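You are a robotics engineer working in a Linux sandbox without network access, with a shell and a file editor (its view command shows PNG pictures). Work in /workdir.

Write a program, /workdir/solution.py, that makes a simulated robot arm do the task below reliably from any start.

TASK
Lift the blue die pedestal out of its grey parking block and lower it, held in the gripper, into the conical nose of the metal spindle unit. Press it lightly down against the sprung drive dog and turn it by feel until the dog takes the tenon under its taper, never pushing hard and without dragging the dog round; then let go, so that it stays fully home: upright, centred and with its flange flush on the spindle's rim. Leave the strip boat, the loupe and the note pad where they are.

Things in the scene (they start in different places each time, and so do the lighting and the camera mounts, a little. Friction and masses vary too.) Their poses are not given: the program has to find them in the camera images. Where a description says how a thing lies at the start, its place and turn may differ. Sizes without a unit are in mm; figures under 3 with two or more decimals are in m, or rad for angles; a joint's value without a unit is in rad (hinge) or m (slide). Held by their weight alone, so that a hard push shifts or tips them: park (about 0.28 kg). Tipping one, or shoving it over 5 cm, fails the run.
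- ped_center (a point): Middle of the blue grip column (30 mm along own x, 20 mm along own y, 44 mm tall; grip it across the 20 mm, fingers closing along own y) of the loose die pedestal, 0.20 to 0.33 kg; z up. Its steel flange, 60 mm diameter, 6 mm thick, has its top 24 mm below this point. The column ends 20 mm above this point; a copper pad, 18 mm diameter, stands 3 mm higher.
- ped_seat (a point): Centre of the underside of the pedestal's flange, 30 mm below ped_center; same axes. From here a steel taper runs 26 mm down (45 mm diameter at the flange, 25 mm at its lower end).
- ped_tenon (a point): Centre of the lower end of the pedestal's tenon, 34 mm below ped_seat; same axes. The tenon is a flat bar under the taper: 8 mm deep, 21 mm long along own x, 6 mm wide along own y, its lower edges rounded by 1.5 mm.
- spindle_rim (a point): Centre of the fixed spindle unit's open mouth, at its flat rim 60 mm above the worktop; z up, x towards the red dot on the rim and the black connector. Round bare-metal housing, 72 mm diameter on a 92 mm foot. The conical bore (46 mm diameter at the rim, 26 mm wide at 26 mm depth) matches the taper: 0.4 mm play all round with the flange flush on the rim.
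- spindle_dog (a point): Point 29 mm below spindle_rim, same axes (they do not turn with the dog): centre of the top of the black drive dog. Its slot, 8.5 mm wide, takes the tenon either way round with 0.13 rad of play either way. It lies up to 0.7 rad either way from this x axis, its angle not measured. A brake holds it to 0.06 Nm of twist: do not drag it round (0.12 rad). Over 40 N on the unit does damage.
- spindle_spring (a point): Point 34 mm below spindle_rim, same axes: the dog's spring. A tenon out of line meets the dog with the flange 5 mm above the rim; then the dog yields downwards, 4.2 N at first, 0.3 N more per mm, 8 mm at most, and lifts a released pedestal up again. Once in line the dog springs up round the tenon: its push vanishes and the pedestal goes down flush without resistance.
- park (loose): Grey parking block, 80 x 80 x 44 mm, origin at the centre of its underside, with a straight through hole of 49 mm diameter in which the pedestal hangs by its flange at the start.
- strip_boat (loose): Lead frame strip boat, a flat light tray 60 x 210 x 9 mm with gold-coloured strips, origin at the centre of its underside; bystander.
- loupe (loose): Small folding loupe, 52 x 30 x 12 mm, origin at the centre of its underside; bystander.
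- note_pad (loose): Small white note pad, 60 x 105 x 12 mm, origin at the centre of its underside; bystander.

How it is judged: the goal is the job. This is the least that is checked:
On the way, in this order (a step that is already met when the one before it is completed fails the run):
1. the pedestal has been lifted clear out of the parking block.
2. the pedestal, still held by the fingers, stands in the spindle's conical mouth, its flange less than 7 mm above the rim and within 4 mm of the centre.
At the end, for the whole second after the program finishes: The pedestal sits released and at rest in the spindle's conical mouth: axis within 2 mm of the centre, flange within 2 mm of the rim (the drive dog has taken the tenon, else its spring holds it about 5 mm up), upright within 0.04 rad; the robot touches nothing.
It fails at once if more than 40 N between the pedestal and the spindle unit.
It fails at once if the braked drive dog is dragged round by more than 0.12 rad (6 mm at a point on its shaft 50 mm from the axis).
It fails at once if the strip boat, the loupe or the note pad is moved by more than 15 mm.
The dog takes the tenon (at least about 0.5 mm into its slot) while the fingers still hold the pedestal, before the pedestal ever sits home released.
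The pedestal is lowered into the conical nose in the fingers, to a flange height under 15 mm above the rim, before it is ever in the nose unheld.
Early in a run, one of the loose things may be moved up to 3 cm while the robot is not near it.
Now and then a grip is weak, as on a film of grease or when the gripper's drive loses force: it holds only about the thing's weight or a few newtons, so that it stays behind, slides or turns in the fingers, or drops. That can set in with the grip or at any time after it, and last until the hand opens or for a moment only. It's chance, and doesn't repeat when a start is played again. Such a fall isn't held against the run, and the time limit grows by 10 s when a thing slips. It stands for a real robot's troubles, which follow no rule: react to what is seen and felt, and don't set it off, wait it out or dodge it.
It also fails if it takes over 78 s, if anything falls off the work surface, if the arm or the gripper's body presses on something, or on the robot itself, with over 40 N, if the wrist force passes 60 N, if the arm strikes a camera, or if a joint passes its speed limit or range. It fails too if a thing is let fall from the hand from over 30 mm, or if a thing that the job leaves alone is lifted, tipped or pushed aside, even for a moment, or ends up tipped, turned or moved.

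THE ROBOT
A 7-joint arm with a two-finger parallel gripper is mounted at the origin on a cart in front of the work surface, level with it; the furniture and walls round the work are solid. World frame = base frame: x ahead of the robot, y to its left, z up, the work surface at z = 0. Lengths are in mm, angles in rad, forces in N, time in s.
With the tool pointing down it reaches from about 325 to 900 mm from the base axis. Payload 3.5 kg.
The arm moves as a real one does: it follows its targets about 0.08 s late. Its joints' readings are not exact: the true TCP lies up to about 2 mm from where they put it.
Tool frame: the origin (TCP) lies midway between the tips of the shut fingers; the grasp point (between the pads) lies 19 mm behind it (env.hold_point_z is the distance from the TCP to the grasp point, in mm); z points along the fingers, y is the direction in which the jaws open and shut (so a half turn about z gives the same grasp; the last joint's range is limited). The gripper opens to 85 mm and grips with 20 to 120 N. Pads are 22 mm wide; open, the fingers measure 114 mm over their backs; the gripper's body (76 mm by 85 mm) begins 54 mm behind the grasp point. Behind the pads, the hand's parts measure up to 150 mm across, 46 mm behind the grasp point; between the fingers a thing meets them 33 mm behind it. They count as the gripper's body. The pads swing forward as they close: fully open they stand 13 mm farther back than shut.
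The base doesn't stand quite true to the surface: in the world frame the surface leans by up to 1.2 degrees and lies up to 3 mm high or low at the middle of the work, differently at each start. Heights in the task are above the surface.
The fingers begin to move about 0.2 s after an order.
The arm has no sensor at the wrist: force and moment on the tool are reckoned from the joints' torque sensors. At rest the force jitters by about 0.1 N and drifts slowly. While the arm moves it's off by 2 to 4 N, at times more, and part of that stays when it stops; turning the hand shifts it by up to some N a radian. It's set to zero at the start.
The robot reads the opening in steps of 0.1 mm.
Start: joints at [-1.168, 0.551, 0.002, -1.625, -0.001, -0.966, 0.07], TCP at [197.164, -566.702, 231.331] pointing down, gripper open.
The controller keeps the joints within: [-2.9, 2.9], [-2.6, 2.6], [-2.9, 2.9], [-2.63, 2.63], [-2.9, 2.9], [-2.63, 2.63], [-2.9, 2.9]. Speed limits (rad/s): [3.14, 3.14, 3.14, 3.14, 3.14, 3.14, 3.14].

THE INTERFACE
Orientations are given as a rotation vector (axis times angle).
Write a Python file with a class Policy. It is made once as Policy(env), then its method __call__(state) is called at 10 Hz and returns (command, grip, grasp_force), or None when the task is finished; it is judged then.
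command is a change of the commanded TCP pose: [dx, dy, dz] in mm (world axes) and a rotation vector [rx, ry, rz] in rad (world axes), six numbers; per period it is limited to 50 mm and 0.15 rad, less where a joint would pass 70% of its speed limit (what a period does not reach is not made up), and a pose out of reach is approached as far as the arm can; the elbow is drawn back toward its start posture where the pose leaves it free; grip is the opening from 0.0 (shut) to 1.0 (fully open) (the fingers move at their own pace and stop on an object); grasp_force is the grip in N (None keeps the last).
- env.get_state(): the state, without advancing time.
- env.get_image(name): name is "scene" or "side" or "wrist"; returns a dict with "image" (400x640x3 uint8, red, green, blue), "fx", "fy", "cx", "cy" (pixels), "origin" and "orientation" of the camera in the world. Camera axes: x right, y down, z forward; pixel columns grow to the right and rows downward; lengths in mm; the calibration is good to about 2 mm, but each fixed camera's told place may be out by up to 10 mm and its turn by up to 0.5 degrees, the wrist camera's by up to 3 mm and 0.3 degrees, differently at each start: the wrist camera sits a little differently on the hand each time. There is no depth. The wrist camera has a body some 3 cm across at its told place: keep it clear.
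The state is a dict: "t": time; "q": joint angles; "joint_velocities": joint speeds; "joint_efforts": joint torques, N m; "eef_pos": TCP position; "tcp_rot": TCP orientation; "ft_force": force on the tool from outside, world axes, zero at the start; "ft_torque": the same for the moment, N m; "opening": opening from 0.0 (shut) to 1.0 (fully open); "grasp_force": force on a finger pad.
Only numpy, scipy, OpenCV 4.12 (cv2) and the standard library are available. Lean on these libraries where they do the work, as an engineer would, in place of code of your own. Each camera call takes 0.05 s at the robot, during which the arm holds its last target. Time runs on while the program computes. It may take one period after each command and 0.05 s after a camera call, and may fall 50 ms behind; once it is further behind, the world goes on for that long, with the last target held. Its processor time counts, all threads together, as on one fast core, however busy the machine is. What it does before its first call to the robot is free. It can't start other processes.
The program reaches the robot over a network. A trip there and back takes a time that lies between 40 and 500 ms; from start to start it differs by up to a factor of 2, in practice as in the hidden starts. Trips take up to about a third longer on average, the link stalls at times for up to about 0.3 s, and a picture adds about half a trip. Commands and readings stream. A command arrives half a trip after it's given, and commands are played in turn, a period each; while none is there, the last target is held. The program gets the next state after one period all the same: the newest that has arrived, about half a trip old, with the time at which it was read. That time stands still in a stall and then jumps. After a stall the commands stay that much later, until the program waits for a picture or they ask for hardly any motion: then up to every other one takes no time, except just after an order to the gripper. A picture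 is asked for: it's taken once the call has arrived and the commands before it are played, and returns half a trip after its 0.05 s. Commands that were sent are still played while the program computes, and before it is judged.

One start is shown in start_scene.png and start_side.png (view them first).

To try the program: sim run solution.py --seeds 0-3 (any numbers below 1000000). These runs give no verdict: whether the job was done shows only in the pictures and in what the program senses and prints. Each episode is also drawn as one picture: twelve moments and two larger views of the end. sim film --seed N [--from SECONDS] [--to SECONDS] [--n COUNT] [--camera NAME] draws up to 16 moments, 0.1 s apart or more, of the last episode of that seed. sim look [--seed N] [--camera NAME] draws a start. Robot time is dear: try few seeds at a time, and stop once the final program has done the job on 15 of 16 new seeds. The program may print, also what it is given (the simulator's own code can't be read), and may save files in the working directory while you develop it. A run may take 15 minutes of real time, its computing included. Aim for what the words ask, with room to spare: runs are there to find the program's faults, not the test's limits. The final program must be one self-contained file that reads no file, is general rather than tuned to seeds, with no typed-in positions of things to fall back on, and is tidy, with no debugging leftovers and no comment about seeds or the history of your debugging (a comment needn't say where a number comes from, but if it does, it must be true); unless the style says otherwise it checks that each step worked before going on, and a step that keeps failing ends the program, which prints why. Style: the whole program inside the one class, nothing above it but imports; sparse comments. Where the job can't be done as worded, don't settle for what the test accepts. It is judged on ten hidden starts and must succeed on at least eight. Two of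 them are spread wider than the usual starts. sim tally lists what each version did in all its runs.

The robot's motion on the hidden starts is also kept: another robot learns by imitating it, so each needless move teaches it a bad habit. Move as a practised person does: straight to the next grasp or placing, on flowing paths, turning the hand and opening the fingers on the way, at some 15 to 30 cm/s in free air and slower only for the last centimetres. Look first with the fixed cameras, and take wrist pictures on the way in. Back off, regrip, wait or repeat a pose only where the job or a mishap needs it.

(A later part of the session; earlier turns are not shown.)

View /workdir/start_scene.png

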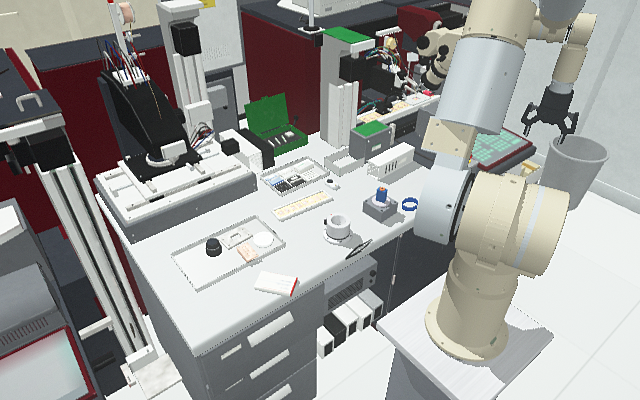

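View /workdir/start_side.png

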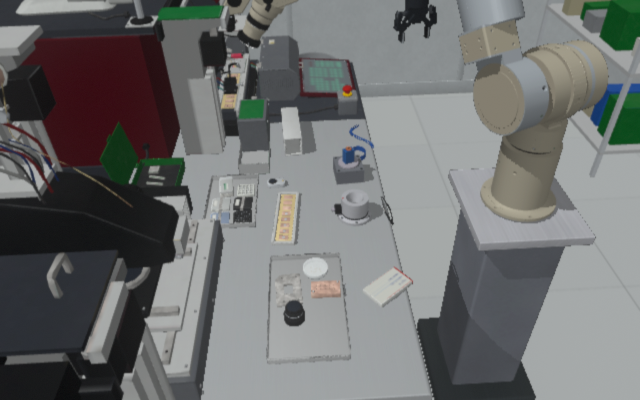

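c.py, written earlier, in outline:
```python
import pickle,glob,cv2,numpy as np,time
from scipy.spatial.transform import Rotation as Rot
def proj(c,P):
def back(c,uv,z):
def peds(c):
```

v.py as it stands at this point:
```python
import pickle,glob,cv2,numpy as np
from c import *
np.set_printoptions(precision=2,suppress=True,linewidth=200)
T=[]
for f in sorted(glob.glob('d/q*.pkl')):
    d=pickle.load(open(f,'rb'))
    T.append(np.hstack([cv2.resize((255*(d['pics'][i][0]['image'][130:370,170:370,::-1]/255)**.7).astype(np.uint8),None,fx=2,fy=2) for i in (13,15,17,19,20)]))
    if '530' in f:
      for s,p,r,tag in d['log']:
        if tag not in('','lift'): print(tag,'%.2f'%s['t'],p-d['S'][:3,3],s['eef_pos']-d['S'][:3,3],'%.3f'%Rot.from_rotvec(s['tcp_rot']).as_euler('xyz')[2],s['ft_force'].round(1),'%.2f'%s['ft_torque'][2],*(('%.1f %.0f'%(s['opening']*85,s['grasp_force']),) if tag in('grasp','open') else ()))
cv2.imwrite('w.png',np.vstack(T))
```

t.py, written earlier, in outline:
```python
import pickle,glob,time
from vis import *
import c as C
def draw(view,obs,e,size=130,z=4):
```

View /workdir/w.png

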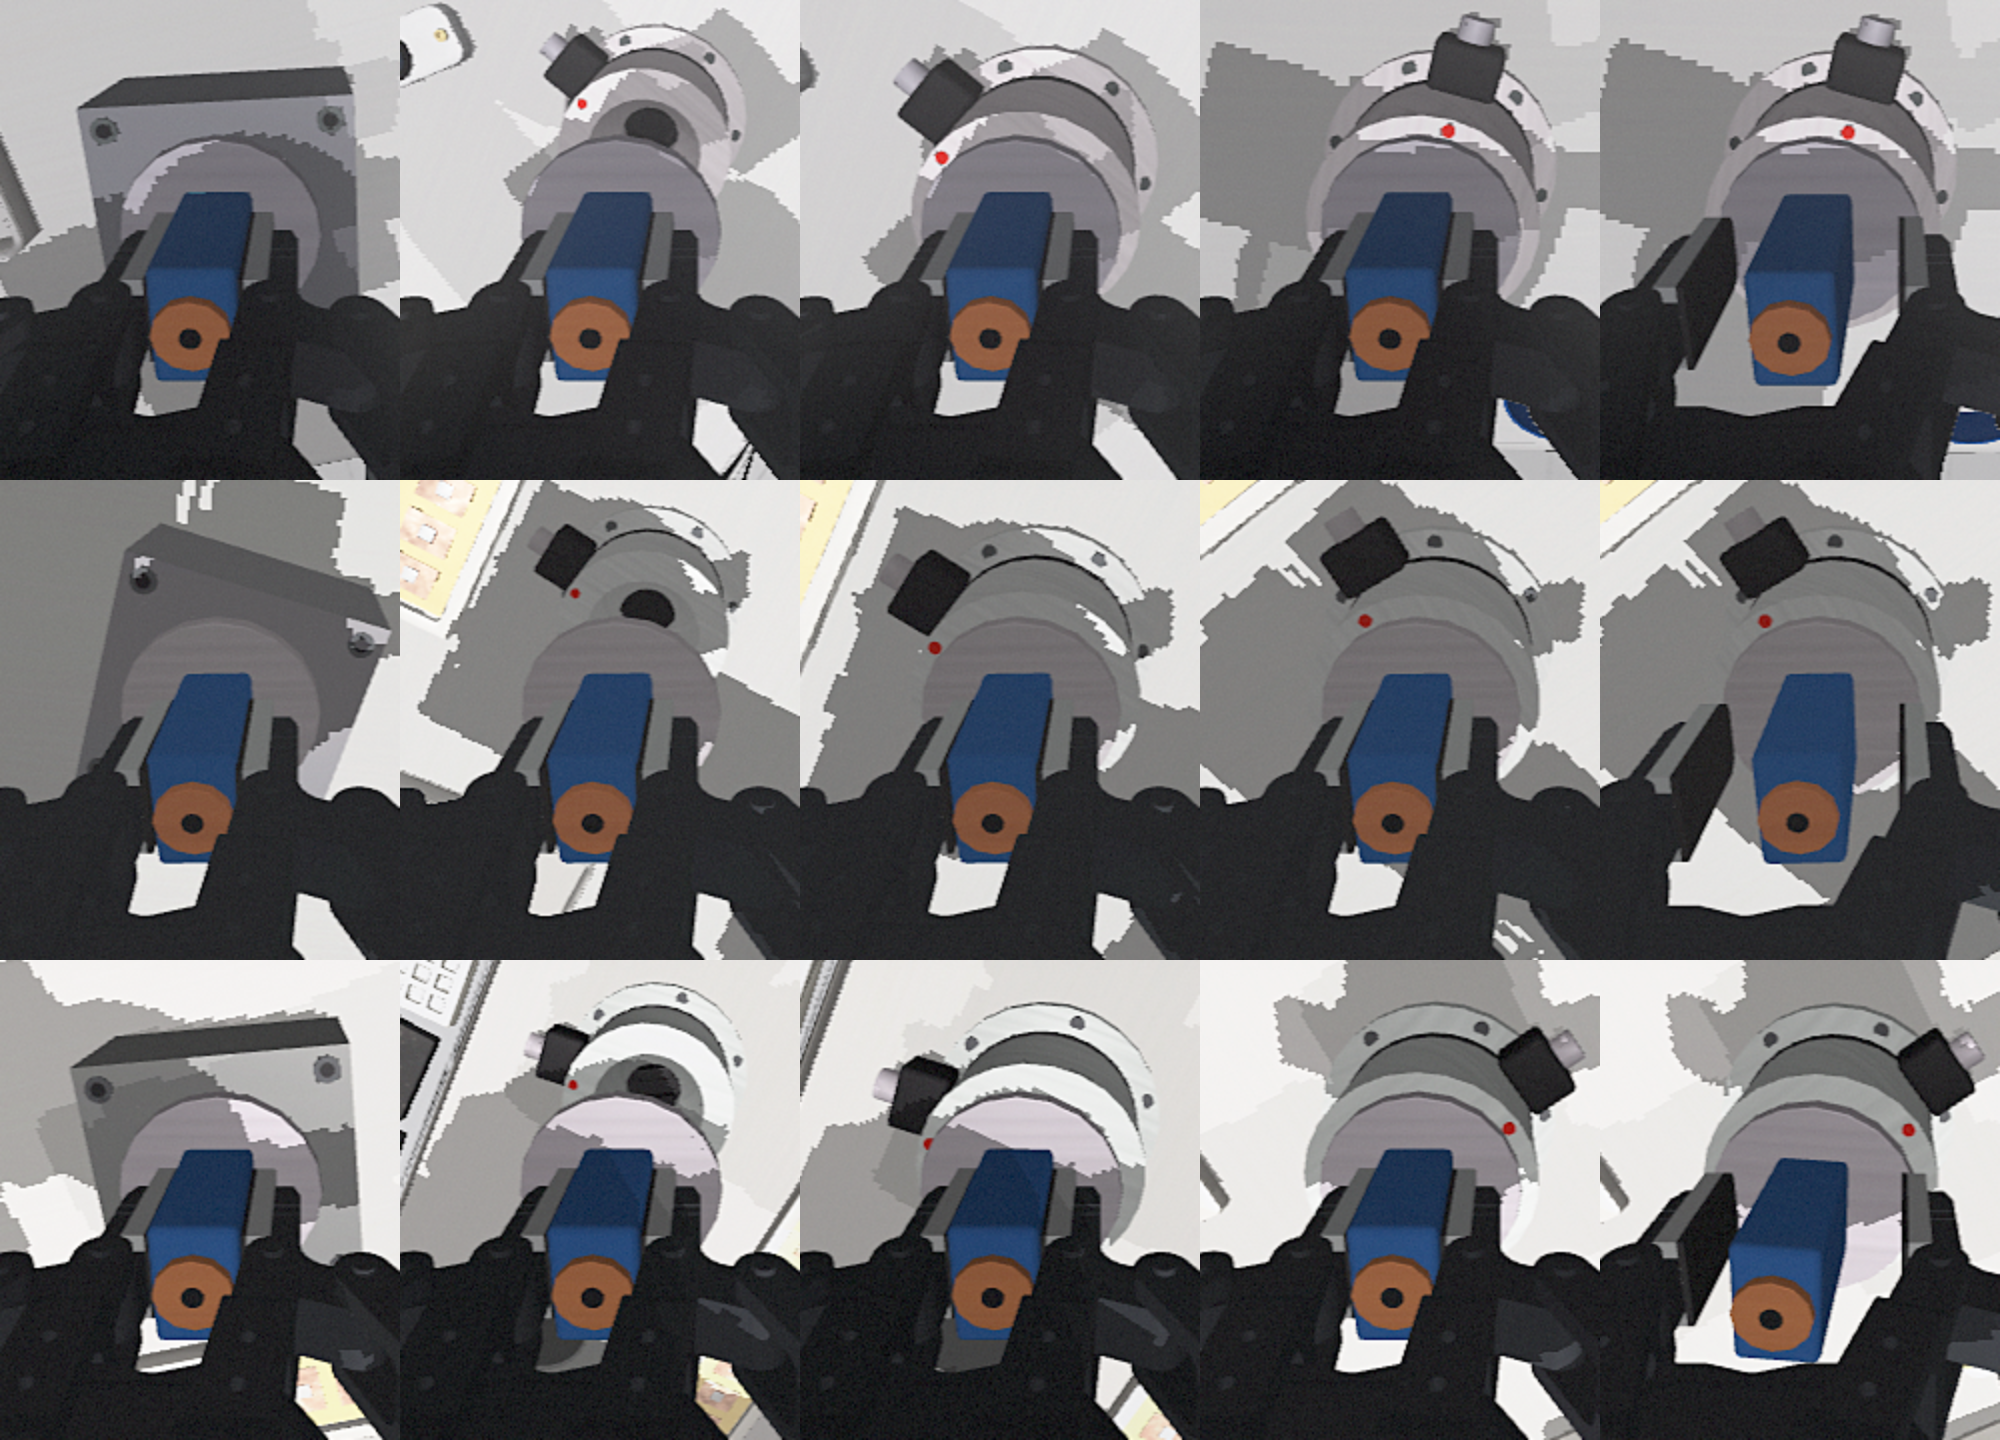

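```bash
cd /workdir; cat > v.py <<'E'
import pickle,glob,cv2,numpy as np
from c import *
np.set_printoptions(precision=2,suppress=True,linewidth=200)
for f in ('d/q513.pkl','d/q626.pkl'):
    d=pickle.load(open(f,'rb'))
    for tg in ('down','sweep','stop','seat'):
        L=[(s,p) for s,p,r,tag in d['log'] if tag==tg]
        print(tg,'z',np.array([s['eef_pos'][2]-d['S'][2,3] for s,p in L]));print(' fz',np.array([s['ft_force'][2] for s,p in L]).round(1))
    print([round(s['opening']*85,1) for c,s in d['pics']])
E
python3 v.py
cat > ba.py <<'E'
from t import *
import c as C
D=[pickle.load(open(f,'rb')) for f in sorted(glob.glob('d/q*.pkl'))]
obs=[]
for k,d in enumerate(D):
    for i in range(1,12):
        c,s=d['pics'][i];w=v.mkview(c)
        for name,model,T0 in (('S',v.spindle,d['S']),('P',v.pedestal,d['P'])):
            u=v.project(w,T0,np.zeros(3))
            if not(70<u[0]<570 and 50<u[1]<260): continue
            T,q=v.fit([w],model,T0,[5,5,4,.012,.012,.1],(8,5,3,2,1.5))
            print(k,i,name,T[:3,3],Rot.from_matrix(T[:3,:3]).as_rotvec()*100,round(q,2))
            if q>.6:
                m,uv,n=v.obs[0];g=abs(v.e)<.9;obs.append((k,i,name,w,m[g],uv[g],n[g]))
pickle.dump(obs,open('obs.pkl','wb'))
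def unpack(x): return x[:12],x[12:].reshape(-1,18)
def res(x,raw=False):
    g,p=unpack(x);out=[]
    for k,i,name,w,m,uv,n in obs:
        T=D[k][name]@v.pose(*np.split(p[k,6:12] if name=='S' else p[k,12:],2))
        P=m[:,:3].copy();r=np.hypot(P[:,0],P[:,1])
        for j,r0 in enumerate((23,36,30,9)):
            s=abs(r-r0)<1e-6;P[s,:2]*=1+g[j]/r0
        col=m[:,7]==-1
        P[col,0]*=1+g[4]/15;P[col,1]*=1+g[5]/10;P[col&(P[:,2]>49),2]+=g[6];P[abs(r-9)<1e-6,2]+=g[9];P[abs(r-30)<1e-6,2]+=g[10]
        M=np.linalg.solve(w['T']@v.pose(p[k,:3],p[k,3:6]),T);q=P@M[:3,:3].T+M[:3,3];q=q[:,:2]/q[:,2:]
        q=q*(1+g[7]+g[8]*(q**2).sum(1,keepdims=True))
        out.append(((q*w['f']+w['c']-uv)*n).sum(1))
    if raw: return out
    return np.r_[np.concatenate(out)/.3,g/np.array([.5]*7+[.02,.05,.5,.5,1]),(p/np.array([2,2,2,.003,.003,.003]+[9,9,9,.02,.02,.3]*2)).ravel()]
r=least_squares(res,np.zeros(12+18*len(D)),x_scale='jac');g,p=unpack(r.x)
np.set_printoptions(precision=4)
print(g);print([round(float(e.std()),2) for e in res(r.x,True)])
for k,d in enumerate(D):
    print('cam',p[k,:6])
    for nm,s in (('S',p[k,6:12]),('P',p[k,12:])):
        T=d[nm]@v.pose(s[:3],s[3:]);print(nm,T[:3,3],T[:3,2])
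pickle.dump((g,p),open('ba.pkl','wb'))
E
python3 ba.py
```

```text
down z [28.05 28.03 28.05 28.01 27.88 27.97 28.02 28.   27.7  27.33 27.03 26.74 26.43 26.16 25.86 25.53 25.26 24.93 24.63 24.36 24.07 23.8  23.53 23.27 23.   22.78 22.53 22.3  21.96 21.51 21.12 20.79 20.45
 20.14 19.83 19.56 19.23 18.93 18.63 18.35 18.03 17.73 17.43 17.33 17.16 16.75 16.37]
 fz [-2.7 -2.9 -2.9 -2.6 -2.7 -3.  -2.4 -2.4 -1.2 -0.6 -0.7 -0.5 -0.6 -0.4 -0.3 -0.7 -1.  -1.4 -1.8 -2.6 -3.1 -2.4 -2.2 -1.5 -2.2 -1.9 -2.4 -2.9 -3.2 -3.4 -2.7 -2.6 -1.7 -0.5 -1.  -1.3 -1.4 -1.8 -2.5
 -2.5 -2.4 -2.  -0.   1.9  2.8  3.5  3.7]
sweep z [16.01 15.96 15.86 15.82 15.91 16.01 16.07 16.1  16.08 15.98 16.   15.98 15.94 15.94 15.96 15.99 16.01 16.03 16.04 16.04 16.05 16.05 16.05 16.04 16.04 16.03 16.03 16.02 16.02 16.01 16.01 16.01 16.
 16.01 16.   16.01 16.   16.   16.   16.01 16.01 16.01 16.01 16.01 16.01 16.01 16.01 16.01 16.   16.01 16.   16.   16.   16.   16.   16.01 16.01 16.   16.01 15.94 15.86]
 fz [ 3.   2.6  1.7  2.4  3.2  3.6  3.1  3.2  4.3  2.3  1.3  1.2  1.9  1.2  1.4  1.4  2.2  1.3  1.7  2.1  2.1  2.1  1.8  1.   1.3  0.5  0.9  0.8  1.3  0.8  2.3  1.6  3.   1.8 -0.   0.8  1.9  1.7  2.4
  1.6  1.2  2.4  0.7  3.   3.9  1.9  1.4  2.4  1.9  1.4  2.4  3.   0.5  0.1  2.3  2.6  1.   1.2  1.   0.2 -0.7]
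stop z [15.81 15.8  15.82 15.84 16.08 16.3  16.18]
 fz [-1.5 -3.6 -1.8 -2.9 -3.4 -3.7 -3.2]
seat z [15.96 15.96 15.96 16.   16.12 16.05 16.   15.96 15.78 15.53 15.33 15.15 14.96 14.75 14.55 14.36 14.17 13.97 13.77 13.55 13.35 13.15 12.95 12.75 12.56 12.42 12.41 12.4  12.39 12.37 12.37]
 fz [-3.1 -3.2 -2.9 -2.6 -1.6 -1.9 -2.3 -2.5 -2.8 -2.2 -2.1 -1.8 -1.5 -1.5 -2.1 -2.6 -2.2 -2.5 -2.  -2.3 -1.7 -2.  -2.5 -2.  -1.6  0.6  2.8  6.3  9.9 12.  14.1]
[84.9, 84.9, 84.9, 84.9, 84.9, 84.9, 84.9, 84.9, 84.9, 84.9, 84.9, 84.9, 46.8, 19.2, 19.2, 19.2, 19.2, 19.2, 19.2, 19.2, 46.8, 46.8]
down z [28.02 28.05 27.95 27.9  28.   28.04 27.96 27.6  27.25 26.95 26.67 26.38 26.08 25.78 25.48 25.18 24.88 24.59 24.29 23.98 23.69 23.41 23.14 22.87 22.64 22.4  22.15 21.92 21.7  21.34 20.85 20.45 20.11
 19.8  19.49 19.19 18.88 18.58 18.28 17.98 17.68 17.38 17.08 16.77 16.48 16.18 15.88 15.58 15.28 14.97 14.67 14.44]
 fz [-2.6 -2.3 -2.4 -2.8 -3.4 -3.2 -3.1 -3.2 -3.3 -2.9 -2.8 -2.2 -2.1 -1.6 -2.1 -1.8 -2.7 -1.7 -1.8 -1.6 -1.4 -1.2 -1.  -0.1 -0.7 -1.2 -0.9 -0.6 -0.  -0.  -0.5  0.3 -0.6 -0.3  0.4 -1.2 -2.4 -1.  -1.5
 -1.3 -2.1 -1.8 -1.9 -1.7 -2.6 -2.  -1.7 -2.  -2.8 -3.2 -3.1 -3.8]
sweep z [14.41 14.65 14.58 14.44 14.36 14.36 14.48 14.54 14.51 14.49 14.58 14.59 14.55 14.53 14.53 14.52 14.52 14.52 14.52 14.51 14.52 14.51 14.51 14.52 14.51 14.51 14.51 14.51 14.51 14.51 14.51 14.51 14.51
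 14.51 14.51 14.51 14.51 14.51 14.51 14.51 14.51 14.51 14.51 14.51 14.51 14.51 14.51 14.51 14.51 14.51 14.51 14.51 14.5  14.51 14.51 14.51 14.5  14.51 14.51 14.5  14.5  14.51 14.51 14.5  14.5  14.5
 14.51 14.5  14.51 14.51 14.51 14.51 14.51 14.51 14.51 14.51 14.5  14.51 14.51 14.5  14.5  14.51 14.5  14.5  14.5  14.5  14.5  14.51 14.5  14.5  14.5  14.5  14.5  14.51 14.51 14.5  14.5  14.5  14.51
 14.5  14.5  14.51 14.51 14.51 14.5  14.5  14.5  14.5  14.5  14.5  14.51 14.5  14.51 14.5  14.5 ]
 fz [-2.5 -3.2 -2.4 -3.7 -3.4 -3.1 -2.3 -2.2 -2.9 -2.7 -2.6 -4.1 -3.3 -3.3 -4.1 -4.1 -4.6 -2.3 -4.1 -1.5 -1.8 -3.1 -2.5 -2.  -3.5 -2.8 -3.1 -1.3 -2.8 -2.  -2.4 -3.  -2.5 -1.6 -1.  -3.9 -3.8 -5.  -4.3
 -3.2 -3.2 -2.  -2.4 -0.8 -3.5 -3.1 -3.8 -2.1 -3.9 -3.8 -3.2 -2.9 -4.5 -3.4 -2.7 -2.9 -2.6 -1.4 -2.2 -1.8 -3.9 -2.5 -2.2 -3.5 -2.1 -0.7 -1.9 -2.7 -3.  -3.  -2.3 -2.8 -3.8 -2.  -2.2 -3.6 -2.5 -2.
 -1.9 -2.9 -1.8 -1.1 -2.4 -1.9 -3.1 -3.3 -3.9 -2.9 -3.8 -3.3 -0.8 -1.4 -0.4 -3.1 -4.4 -3.6 -2.  -3.9 -4.5 -4.6 -3.1 -3.9 -2.7 -3.  -3.5 -2.7 -3.8 -2.1 -3.6 -2.  -2.5 -2.8 -4.  -3.7 -0.6]
stop z [14.5  14.51 14.5  14.51 14.9  14.96 14.68]
 fz [-1.6 -3.4 -3.5 -1.8 -1.6 -0.9 -2.5]
seat z [14.47 14.45 14.52 14.6  14.52 14.47 14.45 14.22 14.08 13.99 13.9  13.78 13.5  13.19 12.93 12.71 12.48 12.26 12.05 11.85 11.65 11.45 11.25 11.06 10.89 10.68 10.48 10.28 10.09  9.89  9.7   9.65]
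 fz [-4.1 -4.1 -3.9 -3.5 -3.7 -3.7 -3.3 -2.8 -1.2 -0.5  0.9  1.6  1.4  1.3  1.3  1.1  0.9 -0.1 -0.3  0.  -0.  -0.2 -0.   1.4  1.7  2.3  2.   3.1  3.7  4.6  4.7  5.9]
[84.9, 84.9, 84.9, 84.9, 84.9, 84.9, 84.9, 84.9, 84.9, 84.9, 84.9, 84.9, 46.8, 19.2, 19.2, 19.2, 19.2, 19.2, 19.2, 19.2, 46.8, 46.8]
0 1 S [ 518.98 -198.21   61.2 ] [0.31 1.24 0.44] 0.98
0 1 P [512.94 106.21  40.43] [ -0.01   1.22 -25.13] 0.9
0 2 S [ 519.   -198.61   61.64] [0.43 0.99 0.44] 0.97
0 3 S [ 518.16 -196.73   62.  ] [1.05 1.79 0.42] 0.92
0 4 S [ 518.19 -199.85   62.3 ] [-0.18  0.07  0.45] 0.94
0 5 S [ 517.95 -199.97   61.88] [-0.09  1.03  0.43] 0.93
0 6 S [ 518.04 -197.08   61.58] [0.38 1.9  0.49] 0.87
0 7 S [ 519.29 -198.59   61.63] [0.27 1.15 0.47] 0.95
0 8 P [513.58 103.13  41.28] [ -0.09   1.38 -25.46] 0.97
0 9 P [513.1  103.08  41.01] [ -0.69   1.09 -25.15] 0.95
0 10 P [513.9  102.97  41.79] [  0.5    0.55 -25.  ] 0.92
0 11 P [513.41 102.95  41.29] [ -0.19   1.48 -25.  ] 0.97
1 1 S [548.79  28.58  58.44] [ 1.26 -1.65  2.8 ] 0.85
1 1 P [ 528.88 -156.56   34.4 ] [ 0.85 -2.28 17.51] 0.92
1 2 S [548.78  27.52  58.38] [ 1.93 -1.35  2.6 ] 0.75
1 2 P [ 529.24 -158.42   37.14] [ 1.19 -2.56 18.62] 0.87
1 3 S [548.21  29.32  59.68] [ 2.1  -1.36  2.63] 0.77
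1 4 S [548.37  26.67  58.85] [ 1.21 -1.52  2.79] 0.71
1 5 S [548.03  26.02  59.97] [ 0.75 -2.97  3.46] 0.67
1 6 S [548.31  29.04  59.85] [ 2.49 -1.69  2.65] 0.71
1 7 S [549.13  27.72  58.48] [ 1.6  -1.13  2.58] 0.79
1 7 P [ 529.63 -158.11   37.29] [ 1.3  -2.64 18.91] 0.87
1 8 P [ 531.06 -155.49   39.39] [ 0.78 -2.25 11.93] 0.89
1 9 P [ 530.01 -154.61   38.82] [ 0.5  -1.98 16.69] 0.95
1 10 P [ 530.56 -156.13   39.76] [ 0.98 -2.41 13.17] 0.91
1 11 P [ 530.83 -155.46   39.29] [ 0.83 -2.27 12.44] 0.93
2 1 S [632.09 -96.18  55.34] [ 1.42 -0.14 -5.21] 1.0
2 1 P [628.19  45.3   35.94] [  2.01   0.25 -29.07] 0.95
2 2 S [632.33 -96.61  55.13] [ 1.76  0.17 -5.16] 0.95
2 2 P [628.93  45.65  38.37] [  1.5   -0.01 -28.11] 0.86
2 3 S [630.8  -92.44  55.22] [ 2.13 -0.02 -5.25] 0.97
2 4 S [629.3  -98.76  55.44] [ 1.86 -0.19 -5.22] 0.97
2 5 S [629.15 -99.02  55.49] [ 1.48 -0.33 -5.24] 0.97
2 6 S [630.82 -92.75  55.26] [ 2.34  0.3  -5.23] 0.92
2 7 S [632.56 -96.57  55.04] [ 1.76  0.37 -5.39] 0.96
2 7 P [629.3   45.62  38.63] [  1.48  -0.24 -28.47] 0.86
2 8 S [632.01 -96.64  55.  ] [ 1.55 -0.22 -5.22] 0.99
2 8 P [628.48  43.5   37.89] [  1.82   0.17 -25.42] 0.97
2 9 P [627.27  45.78  37.23] [  1.71   0.16 -29.2 ] 0.92
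2 10 P [626.49  42.55  37.34] [  2.11   0.07 -25.73] 0.92
2 11 S [631.74 -96.82  54.76] [ 1.42 -0.1  -5.21] 0.99
2 11 P [628.3   43.41  37.85] [  1.86   0.11 -25.73] 0.95
[ 0.2662 -0.1883 -0.4909 -0.1172 -0.3098 -0.2363 -0.9158 -0.0052 -0.0001 -1.3085 -0.921   0.    ]
[0.18, 0.21, 0.22, 0.29, 0.32, 0.19, 0.27, 0.27, 0.26, 0.28, 0.34, 0.32, 0.33, 0.3, 0.3, 0.26, 0.31, 0.32, 0.31, 0.33, 0.28, 0.28, 0.34, 0.32, 0.31, 0.34, 0.2, 0.23, 0.25, 0.27, 0.29, 0.27, 0.19, 0.23, 0.26, 0.27, 0.21, 0.25, 0.24, 0.32, 0.21, 0.31]
cam [-0.7734  2.5718  0.9928  0.0036  0.0031  0.0022]
S [ 517.6724 -198.4117   62.6938] [0.0108 0.0005 0.9999]
P [513.4442 102.8259  46.3131] [0.0099 0.0013 1.    ]
cam [-1.6315  2.1176  3.1299  0.0045  0.0064 -0.0023]
S [547.7943  27.6356  58.7116] [-0.0181 -0.0083  0.9998]
P [ 530.1198 -155.5383   41.0245] [-0.0237 -0.0039  0.9997]
cam [-1.4242  3.3312  2.6764  0.0015  0.0021 -0.0027]
S [629.184  -95.5197  55.0928] [ 0.0008 -0.0183  0.9998]
P [626.499   44.1952  41.8737] [-0.0013 -0.0193  0.9998]
```

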